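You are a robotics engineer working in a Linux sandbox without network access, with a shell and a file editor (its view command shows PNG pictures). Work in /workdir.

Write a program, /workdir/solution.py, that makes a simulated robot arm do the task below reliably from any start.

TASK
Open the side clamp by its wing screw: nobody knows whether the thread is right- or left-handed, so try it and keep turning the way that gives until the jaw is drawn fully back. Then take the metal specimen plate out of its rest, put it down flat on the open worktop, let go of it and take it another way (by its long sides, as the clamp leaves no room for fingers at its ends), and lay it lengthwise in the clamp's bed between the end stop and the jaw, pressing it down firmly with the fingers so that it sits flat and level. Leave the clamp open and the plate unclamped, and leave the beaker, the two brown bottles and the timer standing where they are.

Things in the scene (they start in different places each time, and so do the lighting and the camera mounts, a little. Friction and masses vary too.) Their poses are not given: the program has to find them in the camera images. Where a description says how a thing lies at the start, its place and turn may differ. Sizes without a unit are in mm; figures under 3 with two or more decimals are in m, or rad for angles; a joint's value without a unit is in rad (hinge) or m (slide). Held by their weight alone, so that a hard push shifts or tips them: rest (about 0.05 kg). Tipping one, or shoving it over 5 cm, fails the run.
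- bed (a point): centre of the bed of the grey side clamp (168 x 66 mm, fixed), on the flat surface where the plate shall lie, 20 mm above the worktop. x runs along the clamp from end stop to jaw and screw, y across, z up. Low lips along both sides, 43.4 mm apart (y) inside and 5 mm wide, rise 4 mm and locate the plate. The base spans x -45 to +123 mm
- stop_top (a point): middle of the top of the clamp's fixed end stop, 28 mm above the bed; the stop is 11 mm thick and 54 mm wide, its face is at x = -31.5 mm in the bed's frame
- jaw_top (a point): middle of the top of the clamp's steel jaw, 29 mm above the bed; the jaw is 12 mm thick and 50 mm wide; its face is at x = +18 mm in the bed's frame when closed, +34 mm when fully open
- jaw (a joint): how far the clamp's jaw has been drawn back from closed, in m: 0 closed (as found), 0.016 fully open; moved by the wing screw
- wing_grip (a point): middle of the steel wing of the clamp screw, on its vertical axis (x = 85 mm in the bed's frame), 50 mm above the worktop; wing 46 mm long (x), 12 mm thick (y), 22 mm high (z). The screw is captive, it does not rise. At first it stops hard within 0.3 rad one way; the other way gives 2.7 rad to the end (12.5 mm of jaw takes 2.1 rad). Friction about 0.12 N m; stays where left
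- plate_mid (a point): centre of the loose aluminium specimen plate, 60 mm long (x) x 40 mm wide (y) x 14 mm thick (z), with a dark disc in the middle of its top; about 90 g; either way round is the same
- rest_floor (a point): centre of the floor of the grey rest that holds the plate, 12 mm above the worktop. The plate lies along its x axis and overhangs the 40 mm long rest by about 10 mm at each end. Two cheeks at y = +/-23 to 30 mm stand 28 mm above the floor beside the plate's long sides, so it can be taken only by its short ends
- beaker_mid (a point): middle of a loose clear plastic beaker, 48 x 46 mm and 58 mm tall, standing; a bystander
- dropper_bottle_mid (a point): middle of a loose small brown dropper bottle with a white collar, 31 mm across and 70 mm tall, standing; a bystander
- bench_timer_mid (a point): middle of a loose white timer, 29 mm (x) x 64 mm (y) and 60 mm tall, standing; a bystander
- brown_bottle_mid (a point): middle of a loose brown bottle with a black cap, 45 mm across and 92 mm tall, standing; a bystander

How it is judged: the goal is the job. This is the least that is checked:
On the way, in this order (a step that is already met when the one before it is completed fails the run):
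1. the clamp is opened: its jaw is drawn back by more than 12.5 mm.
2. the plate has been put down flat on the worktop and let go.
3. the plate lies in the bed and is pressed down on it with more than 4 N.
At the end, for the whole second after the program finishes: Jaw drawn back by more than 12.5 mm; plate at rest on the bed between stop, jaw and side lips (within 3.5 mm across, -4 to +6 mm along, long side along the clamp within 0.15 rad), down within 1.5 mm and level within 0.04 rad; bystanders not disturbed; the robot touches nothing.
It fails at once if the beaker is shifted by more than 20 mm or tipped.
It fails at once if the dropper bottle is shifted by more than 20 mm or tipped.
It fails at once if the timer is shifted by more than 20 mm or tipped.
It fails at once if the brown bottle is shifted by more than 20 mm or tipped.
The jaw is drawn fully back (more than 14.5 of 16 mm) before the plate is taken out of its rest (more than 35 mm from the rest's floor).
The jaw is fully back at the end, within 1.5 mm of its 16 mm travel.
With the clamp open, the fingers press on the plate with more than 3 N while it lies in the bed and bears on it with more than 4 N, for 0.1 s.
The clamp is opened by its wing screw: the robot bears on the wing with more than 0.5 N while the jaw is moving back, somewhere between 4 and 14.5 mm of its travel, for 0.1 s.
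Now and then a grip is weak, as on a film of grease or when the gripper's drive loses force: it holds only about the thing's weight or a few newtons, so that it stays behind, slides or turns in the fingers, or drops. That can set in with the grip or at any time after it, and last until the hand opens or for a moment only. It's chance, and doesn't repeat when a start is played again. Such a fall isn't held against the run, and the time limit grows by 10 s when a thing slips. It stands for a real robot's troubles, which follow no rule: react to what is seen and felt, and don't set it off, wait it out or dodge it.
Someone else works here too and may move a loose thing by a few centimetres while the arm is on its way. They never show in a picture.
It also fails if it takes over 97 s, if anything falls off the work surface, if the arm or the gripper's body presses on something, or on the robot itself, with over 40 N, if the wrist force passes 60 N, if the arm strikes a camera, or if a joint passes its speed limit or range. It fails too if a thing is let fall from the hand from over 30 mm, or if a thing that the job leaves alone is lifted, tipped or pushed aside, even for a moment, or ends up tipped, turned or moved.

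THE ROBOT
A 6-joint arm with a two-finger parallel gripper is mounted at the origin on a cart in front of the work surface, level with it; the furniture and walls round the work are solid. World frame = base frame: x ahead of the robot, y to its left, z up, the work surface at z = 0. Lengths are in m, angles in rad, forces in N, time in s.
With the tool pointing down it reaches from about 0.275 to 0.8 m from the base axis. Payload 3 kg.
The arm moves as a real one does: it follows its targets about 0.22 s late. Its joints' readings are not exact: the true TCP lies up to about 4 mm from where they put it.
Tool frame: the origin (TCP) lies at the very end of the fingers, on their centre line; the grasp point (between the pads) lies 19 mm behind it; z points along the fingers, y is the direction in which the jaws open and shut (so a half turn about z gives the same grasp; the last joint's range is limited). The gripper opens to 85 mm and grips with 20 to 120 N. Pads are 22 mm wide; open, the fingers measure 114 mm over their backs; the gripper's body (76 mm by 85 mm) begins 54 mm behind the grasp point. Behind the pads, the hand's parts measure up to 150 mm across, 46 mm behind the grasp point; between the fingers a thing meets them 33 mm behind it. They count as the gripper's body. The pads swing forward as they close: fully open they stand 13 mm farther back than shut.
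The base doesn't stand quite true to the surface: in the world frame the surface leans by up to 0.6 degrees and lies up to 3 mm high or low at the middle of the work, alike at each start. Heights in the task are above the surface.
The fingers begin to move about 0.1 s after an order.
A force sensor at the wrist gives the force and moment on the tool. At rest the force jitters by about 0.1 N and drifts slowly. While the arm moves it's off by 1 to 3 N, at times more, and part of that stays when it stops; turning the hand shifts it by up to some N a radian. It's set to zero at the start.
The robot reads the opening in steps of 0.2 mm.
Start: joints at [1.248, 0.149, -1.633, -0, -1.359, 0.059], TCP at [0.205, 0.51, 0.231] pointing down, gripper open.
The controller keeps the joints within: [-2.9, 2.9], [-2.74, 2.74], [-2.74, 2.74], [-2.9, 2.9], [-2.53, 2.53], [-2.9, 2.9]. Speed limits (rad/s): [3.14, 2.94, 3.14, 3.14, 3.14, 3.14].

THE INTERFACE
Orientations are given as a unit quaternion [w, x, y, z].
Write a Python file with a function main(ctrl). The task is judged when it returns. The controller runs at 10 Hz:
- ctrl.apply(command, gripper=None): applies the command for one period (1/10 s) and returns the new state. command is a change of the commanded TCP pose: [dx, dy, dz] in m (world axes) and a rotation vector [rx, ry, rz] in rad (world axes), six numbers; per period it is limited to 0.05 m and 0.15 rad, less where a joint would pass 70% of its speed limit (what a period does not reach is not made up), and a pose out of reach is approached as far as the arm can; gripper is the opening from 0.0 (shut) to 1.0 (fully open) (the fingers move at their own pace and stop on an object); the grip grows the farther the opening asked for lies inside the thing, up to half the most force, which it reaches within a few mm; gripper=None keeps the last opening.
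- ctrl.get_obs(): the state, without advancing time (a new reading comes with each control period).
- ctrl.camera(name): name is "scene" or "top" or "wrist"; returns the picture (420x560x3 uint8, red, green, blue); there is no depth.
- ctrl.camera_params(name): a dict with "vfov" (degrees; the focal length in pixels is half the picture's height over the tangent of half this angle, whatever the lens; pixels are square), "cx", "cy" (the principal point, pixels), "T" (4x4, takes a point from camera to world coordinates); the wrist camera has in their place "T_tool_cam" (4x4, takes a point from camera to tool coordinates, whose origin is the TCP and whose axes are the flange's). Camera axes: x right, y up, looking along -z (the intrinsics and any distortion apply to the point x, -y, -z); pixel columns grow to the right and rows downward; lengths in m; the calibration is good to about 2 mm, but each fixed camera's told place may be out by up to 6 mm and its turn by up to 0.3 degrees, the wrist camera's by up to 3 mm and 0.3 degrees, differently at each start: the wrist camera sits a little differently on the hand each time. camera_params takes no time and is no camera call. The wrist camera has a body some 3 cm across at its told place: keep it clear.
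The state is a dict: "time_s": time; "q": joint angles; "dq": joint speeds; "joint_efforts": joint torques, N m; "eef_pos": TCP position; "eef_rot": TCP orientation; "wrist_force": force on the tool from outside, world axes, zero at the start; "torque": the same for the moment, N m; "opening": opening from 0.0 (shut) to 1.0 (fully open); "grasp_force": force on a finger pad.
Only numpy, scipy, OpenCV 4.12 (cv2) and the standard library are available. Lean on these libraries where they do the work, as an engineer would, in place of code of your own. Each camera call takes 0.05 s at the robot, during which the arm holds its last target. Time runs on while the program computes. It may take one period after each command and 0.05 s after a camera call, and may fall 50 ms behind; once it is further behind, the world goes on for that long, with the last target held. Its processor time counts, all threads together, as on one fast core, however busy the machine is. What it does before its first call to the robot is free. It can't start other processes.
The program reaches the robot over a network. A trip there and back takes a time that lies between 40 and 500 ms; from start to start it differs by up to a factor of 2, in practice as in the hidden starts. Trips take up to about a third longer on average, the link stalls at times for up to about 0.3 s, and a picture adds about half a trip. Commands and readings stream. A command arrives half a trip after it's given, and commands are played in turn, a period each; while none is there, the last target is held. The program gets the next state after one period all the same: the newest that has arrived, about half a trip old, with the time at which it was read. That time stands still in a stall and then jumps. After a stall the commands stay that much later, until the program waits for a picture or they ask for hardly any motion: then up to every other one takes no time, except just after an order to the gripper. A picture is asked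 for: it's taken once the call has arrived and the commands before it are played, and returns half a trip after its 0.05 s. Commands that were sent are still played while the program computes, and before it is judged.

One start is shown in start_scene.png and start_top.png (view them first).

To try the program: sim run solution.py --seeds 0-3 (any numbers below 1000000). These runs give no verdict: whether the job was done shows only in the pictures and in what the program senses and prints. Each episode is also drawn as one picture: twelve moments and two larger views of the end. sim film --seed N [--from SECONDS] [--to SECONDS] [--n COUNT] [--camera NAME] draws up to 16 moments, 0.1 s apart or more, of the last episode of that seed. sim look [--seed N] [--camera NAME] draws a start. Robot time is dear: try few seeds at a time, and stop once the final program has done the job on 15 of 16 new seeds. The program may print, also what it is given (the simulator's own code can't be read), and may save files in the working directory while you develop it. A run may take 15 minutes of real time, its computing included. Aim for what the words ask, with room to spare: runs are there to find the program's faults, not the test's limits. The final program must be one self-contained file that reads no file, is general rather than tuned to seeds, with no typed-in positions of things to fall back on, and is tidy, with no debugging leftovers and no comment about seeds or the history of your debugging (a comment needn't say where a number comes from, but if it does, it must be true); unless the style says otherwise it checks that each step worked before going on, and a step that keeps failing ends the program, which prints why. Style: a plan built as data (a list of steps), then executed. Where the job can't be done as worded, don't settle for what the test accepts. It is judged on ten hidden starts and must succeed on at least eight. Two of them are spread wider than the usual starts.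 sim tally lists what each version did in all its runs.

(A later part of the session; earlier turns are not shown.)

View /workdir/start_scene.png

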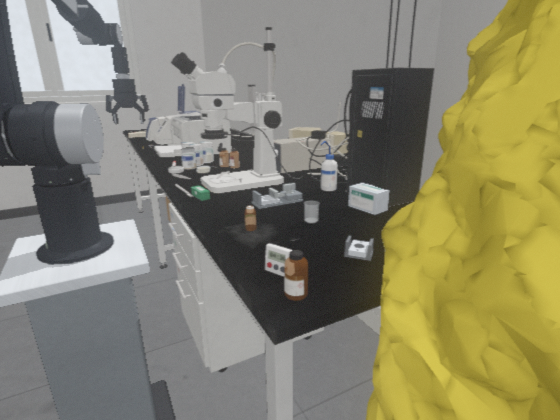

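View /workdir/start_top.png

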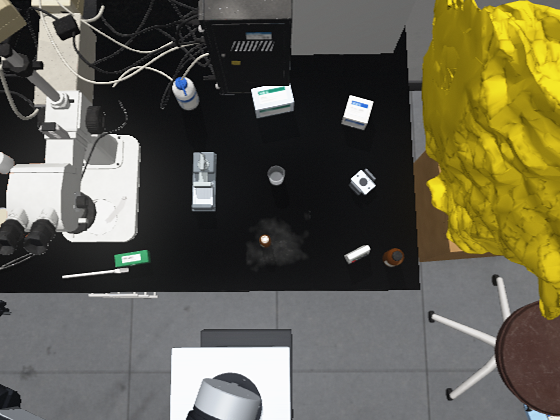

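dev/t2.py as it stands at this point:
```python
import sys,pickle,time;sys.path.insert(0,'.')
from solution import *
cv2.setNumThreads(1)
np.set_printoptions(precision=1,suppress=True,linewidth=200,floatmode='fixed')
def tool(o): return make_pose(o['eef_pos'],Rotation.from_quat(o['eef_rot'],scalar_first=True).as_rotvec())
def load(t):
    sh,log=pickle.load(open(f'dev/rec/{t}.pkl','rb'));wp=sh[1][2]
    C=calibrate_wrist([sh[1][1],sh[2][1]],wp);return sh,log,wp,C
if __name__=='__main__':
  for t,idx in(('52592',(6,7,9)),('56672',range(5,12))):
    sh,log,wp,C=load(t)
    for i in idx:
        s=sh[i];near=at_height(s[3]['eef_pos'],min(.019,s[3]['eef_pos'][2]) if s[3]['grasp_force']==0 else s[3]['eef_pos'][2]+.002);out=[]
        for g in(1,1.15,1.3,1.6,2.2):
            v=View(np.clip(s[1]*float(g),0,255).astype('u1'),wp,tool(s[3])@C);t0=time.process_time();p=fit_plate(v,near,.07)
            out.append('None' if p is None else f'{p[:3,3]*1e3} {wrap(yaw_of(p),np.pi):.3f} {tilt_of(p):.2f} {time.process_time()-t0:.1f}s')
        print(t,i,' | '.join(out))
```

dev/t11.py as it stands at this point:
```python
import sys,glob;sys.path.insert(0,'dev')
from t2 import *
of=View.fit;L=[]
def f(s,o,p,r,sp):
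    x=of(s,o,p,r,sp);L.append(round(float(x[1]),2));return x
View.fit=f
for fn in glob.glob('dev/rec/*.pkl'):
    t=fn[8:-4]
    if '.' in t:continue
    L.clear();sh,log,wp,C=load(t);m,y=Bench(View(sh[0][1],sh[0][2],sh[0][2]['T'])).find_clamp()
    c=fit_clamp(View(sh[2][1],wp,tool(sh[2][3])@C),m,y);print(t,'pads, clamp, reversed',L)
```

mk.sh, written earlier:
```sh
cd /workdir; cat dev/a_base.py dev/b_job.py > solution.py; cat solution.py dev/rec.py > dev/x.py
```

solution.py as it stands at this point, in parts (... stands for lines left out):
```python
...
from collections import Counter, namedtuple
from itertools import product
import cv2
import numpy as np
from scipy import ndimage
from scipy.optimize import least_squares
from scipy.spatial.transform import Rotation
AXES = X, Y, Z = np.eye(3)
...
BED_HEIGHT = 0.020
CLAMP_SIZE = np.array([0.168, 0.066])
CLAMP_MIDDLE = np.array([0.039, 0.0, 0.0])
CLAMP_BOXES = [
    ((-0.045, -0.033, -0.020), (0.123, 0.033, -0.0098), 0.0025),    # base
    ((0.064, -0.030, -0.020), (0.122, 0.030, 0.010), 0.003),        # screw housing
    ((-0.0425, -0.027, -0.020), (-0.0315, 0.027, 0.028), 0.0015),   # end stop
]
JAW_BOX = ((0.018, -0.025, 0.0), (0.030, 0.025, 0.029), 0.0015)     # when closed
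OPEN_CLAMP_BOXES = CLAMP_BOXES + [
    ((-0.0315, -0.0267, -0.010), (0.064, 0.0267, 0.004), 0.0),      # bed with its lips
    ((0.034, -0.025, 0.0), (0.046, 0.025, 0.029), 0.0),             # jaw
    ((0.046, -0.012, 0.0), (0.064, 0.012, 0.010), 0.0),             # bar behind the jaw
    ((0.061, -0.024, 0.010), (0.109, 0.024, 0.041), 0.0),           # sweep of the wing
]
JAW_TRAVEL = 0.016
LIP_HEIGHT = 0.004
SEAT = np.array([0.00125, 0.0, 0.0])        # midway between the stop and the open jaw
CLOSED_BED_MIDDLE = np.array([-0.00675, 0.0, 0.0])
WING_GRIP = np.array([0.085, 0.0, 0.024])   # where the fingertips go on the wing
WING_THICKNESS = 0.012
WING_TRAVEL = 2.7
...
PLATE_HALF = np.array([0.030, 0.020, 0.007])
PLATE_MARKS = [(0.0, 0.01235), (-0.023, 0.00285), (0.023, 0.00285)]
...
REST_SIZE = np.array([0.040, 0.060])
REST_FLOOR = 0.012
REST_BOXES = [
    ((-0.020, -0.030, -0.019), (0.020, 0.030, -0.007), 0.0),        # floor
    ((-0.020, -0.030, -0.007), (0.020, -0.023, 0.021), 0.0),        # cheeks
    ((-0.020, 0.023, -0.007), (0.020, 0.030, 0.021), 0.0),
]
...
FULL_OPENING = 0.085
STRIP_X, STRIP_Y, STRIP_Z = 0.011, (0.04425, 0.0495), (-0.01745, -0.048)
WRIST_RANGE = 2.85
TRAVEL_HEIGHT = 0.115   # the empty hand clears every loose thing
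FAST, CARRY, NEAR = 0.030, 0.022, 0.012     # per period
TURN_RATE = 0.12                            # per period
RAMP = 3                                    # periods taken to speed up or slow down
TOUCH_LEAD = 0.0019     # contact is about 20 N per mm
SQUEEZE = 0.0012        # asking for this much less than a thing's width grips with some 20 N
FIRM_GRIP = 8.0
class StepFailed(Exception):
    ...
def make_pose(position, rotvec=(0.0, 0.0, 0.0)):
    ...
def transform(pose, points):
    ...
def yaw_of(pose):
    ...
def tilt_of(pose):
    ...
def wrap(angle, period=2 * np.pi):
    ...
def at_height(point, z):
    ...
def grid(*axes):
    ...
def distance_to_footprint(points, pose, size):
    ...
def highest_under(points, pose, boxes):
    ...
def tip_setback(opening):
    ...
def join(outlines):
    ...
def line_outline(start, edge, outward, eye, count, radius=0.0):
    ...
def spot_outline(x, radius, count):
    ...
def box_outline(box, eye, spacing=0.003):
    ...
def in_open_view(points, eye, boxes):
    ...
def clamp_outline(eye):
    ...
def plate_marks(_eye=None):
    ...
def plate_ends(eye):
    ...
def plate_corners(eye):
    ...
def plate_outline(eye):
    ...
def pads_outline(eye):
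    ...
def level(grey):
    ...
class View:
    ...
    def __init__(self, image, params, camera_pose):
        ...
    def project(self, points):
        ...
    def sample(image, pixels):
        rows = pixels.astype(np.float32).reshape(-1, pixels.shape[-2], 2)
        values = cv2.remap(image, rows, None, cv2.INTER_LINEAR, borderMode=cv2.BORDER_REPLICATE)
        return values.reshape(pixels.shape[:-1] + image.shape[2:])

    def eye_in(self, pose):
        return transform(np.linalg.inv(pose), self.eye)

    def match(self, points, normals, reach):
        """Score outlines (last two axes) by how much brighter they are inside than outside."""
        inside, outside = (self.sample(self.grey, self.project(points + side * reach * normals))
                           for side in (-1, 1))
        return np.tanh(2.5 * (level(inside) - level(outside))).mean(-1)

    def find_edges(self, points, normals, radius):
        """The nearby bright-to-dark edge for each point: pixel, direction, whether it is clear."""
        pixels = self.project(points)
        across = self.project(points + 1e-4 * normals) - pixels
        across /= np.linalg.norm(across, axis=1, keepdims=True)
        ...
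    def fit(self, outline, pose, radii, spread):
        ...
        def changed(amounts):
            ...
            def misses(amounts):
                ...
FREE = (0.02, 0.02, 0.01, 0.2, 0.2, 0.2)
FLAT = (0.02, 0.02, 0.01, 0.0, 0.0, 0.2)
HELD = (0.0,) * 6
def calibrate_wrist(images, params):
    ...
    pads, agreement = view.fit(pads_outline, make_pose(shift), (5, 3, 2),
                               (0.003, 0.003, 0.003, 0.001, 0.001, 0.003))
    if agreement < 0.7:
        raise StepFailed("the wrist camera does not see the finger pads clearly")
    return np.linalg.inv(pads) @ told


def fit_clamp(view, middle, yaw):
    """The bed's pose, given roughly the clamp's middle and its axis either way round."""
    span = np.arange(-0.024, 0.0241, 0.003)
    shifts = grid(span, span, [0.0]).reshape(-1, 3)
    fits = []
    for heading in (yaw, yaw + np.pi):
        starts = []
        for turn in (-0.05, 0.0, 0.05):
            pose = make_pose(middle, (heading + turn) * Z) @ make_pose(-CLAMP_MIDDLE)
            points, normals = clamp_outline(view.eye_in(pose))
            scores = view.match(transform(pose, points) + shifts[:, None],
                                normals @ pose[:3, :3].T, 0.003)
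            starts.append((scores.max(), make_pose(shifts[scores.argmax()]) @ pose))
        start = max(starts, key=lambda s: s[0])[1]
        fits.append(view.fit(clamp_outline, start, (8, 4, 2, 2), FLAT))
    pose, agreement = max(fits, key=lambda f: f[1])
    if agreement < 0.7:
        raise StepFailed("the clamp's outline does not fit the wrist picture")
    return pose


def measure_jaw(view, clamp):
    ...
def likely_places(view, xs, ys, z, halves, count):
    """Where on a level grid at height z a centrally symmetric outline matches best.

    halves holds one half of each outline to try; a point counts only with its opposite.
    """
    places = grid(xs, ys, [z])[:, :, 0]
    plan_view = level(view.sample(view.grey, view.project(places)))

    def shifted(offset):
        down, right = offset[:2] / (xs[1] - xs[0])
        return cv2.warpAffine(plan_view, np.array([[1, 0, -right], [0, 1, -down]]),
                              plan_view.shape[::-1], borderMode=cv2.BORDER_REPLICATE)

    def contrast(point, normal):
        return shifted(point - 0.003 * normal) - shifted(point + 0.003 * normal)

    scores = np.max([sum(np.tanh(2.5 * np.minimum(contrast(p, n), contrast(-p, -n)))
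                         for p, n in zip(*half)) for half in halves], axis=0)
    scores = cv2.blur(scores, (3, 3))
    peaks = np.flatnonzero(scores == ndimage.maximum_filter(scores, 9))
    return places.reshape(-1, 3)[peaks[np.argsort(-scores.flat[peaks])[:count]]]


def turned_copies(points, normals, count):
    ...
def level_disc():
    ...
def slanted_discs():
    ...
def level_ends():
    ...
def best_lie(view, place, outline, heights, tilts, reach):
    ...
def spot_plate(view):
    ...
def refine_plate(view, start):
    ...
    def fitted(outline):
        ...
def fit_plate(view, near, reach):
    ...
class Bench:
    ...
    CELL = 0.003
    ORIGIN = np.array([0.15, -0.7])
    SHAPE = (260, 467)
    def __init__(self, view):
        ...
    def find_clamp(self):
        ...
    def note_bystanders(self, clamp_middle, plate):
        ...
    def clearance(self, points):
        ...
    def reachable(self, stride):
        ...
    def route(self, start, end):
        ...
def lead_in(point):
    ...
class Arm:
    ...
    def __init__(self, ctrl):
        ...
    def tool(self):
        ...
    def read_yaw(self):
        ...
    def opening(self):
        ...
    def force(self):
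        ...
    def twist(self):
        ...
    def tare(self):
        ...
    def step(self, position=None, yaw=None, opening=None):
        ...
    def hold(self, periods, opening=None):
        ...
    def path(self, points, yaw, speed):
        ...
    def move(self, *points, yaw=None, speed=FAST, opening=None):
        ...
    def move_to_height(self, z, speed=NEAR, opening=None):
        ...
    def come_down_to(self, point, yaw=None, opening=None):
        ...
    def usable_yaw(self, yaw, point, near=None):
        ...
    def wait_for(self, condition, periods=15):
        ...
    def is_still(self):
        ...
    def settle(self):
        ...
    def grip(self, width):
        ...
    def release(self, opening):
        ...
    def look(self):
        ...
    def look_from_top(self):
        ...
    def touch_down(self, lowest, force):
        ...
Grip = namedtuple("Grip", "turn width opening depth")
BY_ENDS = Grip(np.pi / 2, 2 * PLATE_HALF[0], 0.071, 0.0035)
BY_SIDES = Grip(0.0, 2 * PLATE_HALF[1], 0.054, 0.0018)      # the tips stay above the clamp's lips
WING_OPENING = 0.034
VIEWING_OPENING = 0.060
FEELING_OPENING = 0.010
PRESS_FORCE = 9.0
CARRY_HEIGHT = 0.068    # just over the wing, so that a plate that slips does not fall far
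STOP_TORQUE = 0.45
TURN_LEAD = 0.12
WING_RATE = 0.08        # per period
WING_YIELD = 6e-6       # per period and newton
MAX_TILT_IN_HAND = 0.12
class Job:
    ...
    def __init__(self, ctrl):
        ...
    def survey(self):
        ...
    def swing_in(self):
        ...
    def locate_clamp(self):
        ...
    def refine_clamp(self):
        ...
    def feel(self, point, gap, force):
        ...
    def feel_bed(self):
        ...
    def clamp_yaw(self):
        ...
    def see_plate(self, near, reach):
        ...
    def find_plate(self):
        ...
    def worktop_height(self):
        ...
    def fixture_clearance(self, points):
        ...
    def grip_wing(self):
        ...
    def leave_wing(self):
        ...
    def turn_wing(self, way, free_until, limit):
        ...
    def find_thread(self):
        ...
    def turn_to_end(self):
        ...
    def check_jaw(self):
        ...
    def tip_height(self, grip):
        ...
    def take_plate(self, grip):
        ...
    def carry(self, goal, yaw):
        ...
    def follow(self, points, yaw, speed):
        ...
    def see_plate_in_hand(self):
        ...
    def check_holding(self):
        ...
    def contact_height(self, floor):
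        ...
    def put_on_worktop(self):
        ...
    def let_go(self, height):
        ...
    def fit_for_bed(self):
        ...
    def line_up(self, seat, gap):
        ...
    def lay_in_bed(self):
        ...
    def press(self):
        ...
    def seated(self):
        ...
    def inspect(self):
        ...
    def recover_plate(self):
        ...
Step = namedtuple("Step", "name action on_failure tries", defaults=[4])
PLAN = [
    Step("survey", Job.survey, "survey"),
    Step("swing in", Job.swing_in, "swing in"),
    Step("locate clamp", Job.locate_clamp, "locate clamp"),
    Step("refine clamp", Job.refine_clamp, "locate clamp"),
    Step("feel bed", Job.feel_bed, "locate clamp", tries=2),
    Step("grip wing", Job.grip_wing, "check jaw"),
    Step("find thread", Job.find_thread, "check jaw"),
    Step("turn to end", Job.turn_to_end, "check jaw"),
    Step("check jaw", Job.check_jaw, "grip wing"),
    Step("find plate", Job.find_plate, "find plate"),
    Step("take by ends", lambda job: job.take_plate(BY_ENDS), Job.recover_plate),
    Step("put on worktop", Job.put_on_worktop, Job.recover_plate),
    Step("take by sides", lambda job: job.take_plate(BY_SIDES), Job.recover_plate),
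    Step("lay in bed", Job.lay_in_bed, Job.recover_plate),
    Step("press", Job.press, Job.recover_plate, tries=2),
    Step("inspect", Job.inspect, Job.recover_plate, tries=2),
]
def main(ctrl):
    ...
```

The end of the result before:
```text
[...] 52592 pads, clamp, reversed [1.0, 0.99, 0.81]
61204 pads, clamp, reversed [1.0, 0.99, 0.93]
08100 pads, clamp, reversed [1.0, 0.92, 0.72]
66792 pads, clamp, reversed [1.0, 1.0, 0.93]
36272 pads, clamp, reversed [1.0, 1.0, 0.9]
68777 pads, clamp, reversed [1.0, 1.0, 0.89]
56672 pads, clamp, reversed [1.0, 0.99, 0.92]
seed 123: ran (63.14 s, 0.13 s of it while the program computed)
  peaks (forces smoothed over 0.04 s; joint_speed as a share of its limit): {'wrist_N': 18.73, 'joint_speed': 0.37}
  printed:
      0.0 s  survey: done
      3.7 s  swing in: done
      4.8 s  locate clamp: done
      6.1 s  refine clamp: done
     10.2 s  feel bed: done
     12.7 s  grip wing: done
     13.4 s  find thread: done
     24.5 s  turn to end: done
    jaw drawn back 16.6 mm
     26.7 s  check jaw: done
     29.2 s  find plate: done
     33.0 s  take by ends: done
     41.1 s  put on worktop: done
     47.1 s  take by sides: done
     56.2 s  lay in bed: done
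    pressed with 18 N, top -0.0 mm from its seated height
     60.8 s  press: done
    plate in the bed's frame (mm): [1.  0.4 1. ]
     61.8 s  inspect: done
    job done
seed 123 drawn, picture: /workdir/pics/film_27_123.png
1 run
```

```bash
cd /workdir; cat > dev/t11.py <<'E'
import sys,glob;sys.path.insert(0,'dev')
from t2 import *
of=View.fit;L=[]
def f(s,o,p,r,sp):
    x=of(s,o,p,r,sp);L.append(x);return x
View.fit=f
def wing(v,pose):
    eye=v.eye_in(pose);out=[]
    for box in (((.062,-.006,.019),(.108,.006,.041),.002),JAW_BOX):
        p,n=box_outline(box,eye,.002);P=transform(pose,p);N=n@pose[:3,:3].T
        a,b=(level(v.sample(v.grey,v.project(P+s*.0012*N))) for s in(-1,1));out.append(round(float(np.tanh(5*abs(a-b)).mean()),2))
    return out
for fn in glob.glob('dev/rec/*.pkl'):
    t=fn[8:-4]
    if '.' in t:continue
    sh,log,wp,C=load(t);L.clear();m,y=Bench(View(sh[0][1],sh[0][2],sh[0][2]['T'])).find_clamp();v=View(sh[2][1],wp,tool(sh[2][3])@C)
    c=fit_clamp(v,m,y);print(t,[(round(float(a),2),round(float(p[2,3]*1e3),1),round(float(np.linalg.norm(transform(p,CLAMP_MIDDLE)-transform(c,CLAMP_MIDDLE))*1e3),1),wing(v,p)) for p,a in L])
E
OMP_NUM_THREADS=1 python3 dev/t11.py
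```

```text
46131 [(0.89, 21.0, 0.0, [0.55, 0.91]), (0.37, 41.9, 21.2, [0.14, 0.35])]
94870 [(1.0, 21.0, 0.0, [0.58, 0.93]), (0.81, 24.7, 8.3, [0.17, 0.25])]
09834 [(1.0, 21.7, 0.0, [0.86, 0.91]), (0.86, 17.9, 10.8, [0.23, 0.28])]
97579 [(1.0, 21.6, 0.0, [0.75, 0.94]), (0.76, 31.2, 10.6, [0.24, 0.15])]
52881 [(0.96, 20.8, 0.0, [0.81, 0.95]), (0.86, 29.7, 10.2, [0.14, 0.14])]
52592 [(0.99, 20.8, 0.0, [0.73, 0.88]), (0.81, 33.1, 12.9, [0.18, 0.27])]
61204 [(0.99, 20.9, 0.0, [0.68, 0.87]), (0.93, 30.6, 10.8, [0.11, 0.13])]
08100 [(0.92, 20.2, 0.0, [0.7, 0.81]), (0.72, 31.3, 11.9, [0.17, 0.19])]
66792 [(1.0, 21.6, 0.0, [0.73, 0.9]), (0.93, 30.7, 10.3, [0.15, 0.21])]
36272 [(1.0, 21.3, 0.0, [0.71, 0.88]), (0.9, 33.1, 12.5, [0.2, 0.26])]
68777 [(1.0, 21.1, 0.0, [0.73, 0.78]), (0.89, 32.8, 12.5, [0.18, 0.38])]
56672 [(0.99, 20.0, 0.0, [0.68, 0.69]), (0.92, 30.2, 11.2, [0.14, 0.31])]
```

```bash
cd /workdir; python3 - <<'E'
s=open('dev/a_base.py').read()
def rep(a,b):
    global s
    assert s.count(a)==1,(s.count(a),a); s=s.replace(a,b)
rep('''    def match(self, points, normals, reach):
        """Score outlines (last two axes) by how much brighter they are inside than outside."""
        inside, outside = (self.sample(self.grey, self.project(points + side * reach * normals))
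                           for side in (-1, 1))
        return np.tanh(2.5 * (level(inside) - level(outside))).mean(-1)
''','''    def contrast(self, points, normals, reach):
        inside, outside = (self.sample(self.grey, self.project(points + side * reach * normals))
                           for side in (-1, 1))
        return level(inside) - level(outside)

    def match(self, points, normals, reach):
        """Score outlines (last two axes) by how much brighter they are inside than outside."""
        return np.tanh(2.5 * self.contrast(points, normals, reach)).mean(-1)
''')
rep('''    pose, agreement = max(fits, key=lambda f: f[1])
    if agreement < 0.7:''','''    pose, agreement = max(fits, key=lambda f: f[1] + jaw_and_wing_score(view, f[0]))
    if agreement < 0.65:''')
rep('''def fit_clamp(view''','''def jaw_and_wing_score(view, clamp):
    """How well edges show round the closed jaw and the wing; this tells the clamp's ends apart."""
    eye = view.eye_in(clamp)
    points, normals = join([box_outline(box, eye) for box in (JAW_BOX, WING_BOX)])
    contrast = view.contrast(transform(clamp, points), normals @ clamp[:3, :3].T, 0.0012)
    return np.tanh(5 * np.abs(contrast)).mean()


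def fit_clamp(view''')
rep('''OPEN_CLAMP_BOXES =''','''WING_BOX = ((0.062, -0.006, 0.019), (0.108, 0.006, 0.041), 0.002)   # when closed
OPEN_CLAMP_BOXES =''')
rep('''    def contrast(point, normal):
        return shifted(''','''    def step_at(point, normal):
        return shifted(''')
rep("np.minimum(contrast(p, n), contrast(-p, -n))","np.minimum(step_at(p, n), step_at(-p, -n))")
open('dev/a_base.py','w').write(s)
E
sh dev/mk.sh; OMP_NUM_THREADS=1 python3 dev/t11.py | awk '{print $1,$2,$3,$4}' ; python3 -m pyflakes solution.py 2>&1 | head; awk 'length>102{print FILENAME": "FNR": "length}' solution.py; wc -l solution.py; sed -n '1,135p' solution.py; sim run solution.py --seeds 200-203 | grep -v ': done'
```

```text
46131 [(0.89, 21.0, 0.0,
94870 [(1.0, 21.0, 0.0,
09834 [(1.0, 21.7, 0.0,
97579 [(1.0, 21.6, 0.0,
52881 [(0.96, 20.8, 0.0,
52592 [(0.99, 20.8, 0.0,
61204 [(0.99, 20.9, 0.0,
08100 [(0.92, 20.2, 0.0,
66792 [(1.0, 21.6, 0.0,
36272 [(1.0, 21.3, 0.0,
68777 [(1.0, 21.1, 0.0,
56672 [(0.99, 20.0, 0.0,
1142 solution.py
"""Open the side clamp, regrasp the specimen plate on the worktop and seat it in the clamp's bed.

The top camera gives a rough layout.  Exact poses come from fitting outline models to wrist
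pictures, after the wrist camera has been calibrated on the gripper's own pads.  Contacts are
made by force.  The job is the list PLAN at the end of the file.  Units: m, rad, N, s.
"""
from collections import Counter, namedtuple
from itertools import product

import cv2
import numpy as np
from scipy import ndimage
from scipy.optimize import least_squares
from scipy.spatial.transform import Rotation

AXES = X, Y, Z = np.eye(3)

# Clamp, in the bed's frame.  Boxes are (low corner, high corner, edge radius).
BED_HEIGHT = 0.020
CLAMP_SIZE = np.array([0.168, 0.066])
CLAMP_MIDDLE = np.array([0.039, 0.0, 0.0])
CLAMP_BOXES = [
    ((-0.045, -0.033, -0.020), (0.123, 0.033, -0.0098), 0.0025),    # base
    ((0.064, -0.030, -0.020), (0.122, 0.030, 0.010), 0.003),        # screw housing
    ((-0.0425, -0.027, -0.020), (-0.0315, 0.027, 0.028), 0.0015),   # end stop
]
JAW_BOX = ((0.018, -0.025, 0.0), (0.030, 0.025, 0.029), 0.0015)     # when closed
WING_BOX = ((0.062, -0.006, 0.019), (0.108, 0.006, 0.041), 0.002)   # when closed
OPEN_CLAMP_BOXES = CLAMP_BOXES + [
    ((-0.0315, -0.0267, -0.010), (0.064, 0.0267, 0.004), 0.0),      # bed with its lips
    ((0.034, -0.025, 0.0), (0.046, 0.025, 0.029), 0.0),             # jaw
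    ((0.046, -0.012, 0.0), (0.064, 0.012, 0.010), 0.0),             # bar behind the jaw
    ((0.061, -0.024, 0.010), (0.109, 0.024, 0.041), 0.0),           # sweep of the wing
]
JAW_TRAVEL = 0.016
LIP_HEIGHT = 0.004
SEAT = np.array([0.00125, 0.0, 0.0])        # midway between the stop and the open jaw
CLOSED_BED_MIDDLE = np.array([-0.00675, 0.0, 0.0])
WING_GRIP = np.array([0.085, 0.0, 0.024])   # where the fingertips go on the wing
WING_THICKNESS = 0.012
WING_TRAVEL = 2.7

# Plate, in its own frame.  Its dark marks are (x, radius).
PLATE_HALF = np.array([0.030, 0.020, 0.007])
PLATE_MARKS = [(0.0, 0.01235), (-0.023, 0.00285), (0.023, 0.00285)]

# Rest, in the frame of the plate that lies in it.
REST_SIZE = np.array([0.040, 0.060])
REST_FLOOR = 0.012
REST_BOXES = [
    ((-0.020, -0.030, -0.019), (0.020, 0.030, -0.007), 0.0),        # floor
    ((-0.020, -0.030, -0.007), (0.020, -0.023, 0.021), 0.0),        # cheeks
    ((-0.020, 0.023, -0.007), (0.020, 0.030, 0.021), 0.0),
]

# Hand.  The strips are the bright sides of the open pads, in the tool frame.
FULL_OPENING = 0.085
STRIP_X, STRIP_Y, STRIP_Z = 0.011, (0.04425, 0.0495), (-0.01745, -0.048)
WRIST_RANGE = 2.85

TRAVEL_HEIGHT = 0.115   # the empty hand clears every loose thing
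FAST, CARRY, NEAR = 0.030, 0.022, 0.012     # per period
TURN_RATE = 0.12                            # per period
RAMP = 3                                    # periods taken to speed up or slow down
TOUCH_LEAD = 0.0019     # contact is about 20 N per mm
SQUEEZE = 0.0012        # asking for this much less than a thing's width grips with some 20 N
FIRM_GRIP = 8.0


class StepFailed(Exception):
    """A step's check did not pass; the message says why."""


# ---------------------------------------------------------------- geometry

def make_pose(position, rotvec=(0.0, 0.0, 0.0)):
    pose = np.eye(4)
    pose[:3, :3] = Rotation.from_rotvec(rotvec).as_matrix()
    pose[:3, 3] = position
    return pose


def transform(pose, points):
    return points @ pose[:3, :3].T + pose[:3, 3]


def yaw_of(pose):
    return np.arctan2(pose[1, 0], pose[0, 0])


def tilt_of(pose):
    return np.arccos(min(1.0, abs(pose[2, 2])))


def wrap(angle, period=2 * np.pi):
    return (angle + period / 2) % period - period / 2


def at_height(point, z):
    return np.array([point[0], point[1], z])


def grid(*axes):
    return np.stack(np.meshgrid(*axes, indexing="ij"), -1)


def distance_to_footprint(points, pose, size):
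    """Level distance to a rectangle of the given size that is centred on pose."""
    local = transform(np.linalg.inv(pose), points)[..., :2]
    return np.linalg.norm(np.maximum(np.abs(local) - size / 2, 0), axis=-1)


def highest_under(points, pose, boxes):
    """The height of the highest of the boxes, placed at pose, that any point stands over."""
    local = transform(np.linalg.inv(pose), points)[:, :2]
    tops = [pose[2, 3] + high[2] for low, high, _ in boxes
            if np.all((local > low[:2]) & (local < high[:2]), axis=1).any()]
    return max(tops, default=-np.inf)


def tip_setback(opening):
    """How far behind the TCP the fingertips stand; they swing on a 57.5 mm link."""
    return 0.0572 - np.sqrt(0.0575 ** 2 - (opening / 2 - 0.0055) ** 2)


# ---------------------------------------------------------------- outline models
# An outline is (points, normals); each normal points from the bright side to the dark side.

def join(outlines):
    points, normals = zip(*outlines)
    return np.vstack(points), np.vstack(normals)


def line_outline(start, edge, outward, eye, count, radius=0.0):
    """A straight edge, rounded by radius, that is dark on its outward side."""
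seed 200: ran (62.25 s, 0.17 s of it while the program computed)
  peaks (forces smoothed over 0.04 s; joint_speed as a share of its limit): {'wrist_N': 19.14, 'joint_speed': 0.39}
  printed:
    jaw drawn back 16.3 mm
    pressed with 18 N, top -0.0 mm from its seated height
    plate in the bed's frame (mm): [1.7 0.2 0.5]
    job done
seed 201: ran (62.3 s, 0.12 s of it while the program computed)
  peaks (forces smoothed over 0.04 s; joint_speed as a share of its limit): {'wrist_N': 22.07, 'joint_speed': 0.37}
  printed:
    jaw drawn back 16.1 mm
    pressed with 22 N, top -0.0 mm from its seated height
    plate in the bed's frame (mm): [ 1.3 -0.2  0.7]
    job done
seed 202: ran (55.83 s, 0.14 s of it while the program computed)
  peaks (forces smoothed over 0.04 s; joint_speed as a share of its limit): {'wrist_N': 20.38, 'joint_speed': 0.35}
  printed:
    jaw drawn back 15.5 mm
    pressed with 20 N, top -0.0 mm from its seated height
    plate in the bed's frame (mm): [ 1.2 -0.2  0.9]
    job done
seed 203: ran (60.87 s, 0.26 s of it while the program computed)
  peaks (forces smoothed over 0.04 s; joint_speed as a share of its limit): {'wrist_N': 22.17, 'joint_speed': 0.37}
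  printed:
    jaw drawn back 15.9 mm
    pressed with 17 N, top -0.1 mm from its seated height
    plate in the bed's frame (mm): [1.5 0.2 0.8]
    job done
seed 200 drawn, picture: /workdir/pics/film_31_200.png
seed 201 drawn, picture: /workdir/pics/film_31_201.png
seed 202 drawn, picture: /workdir/pics/film_31_202.png
seed 203 drawn, picture: /workdir/pics/film_31_203.png
4 run
```

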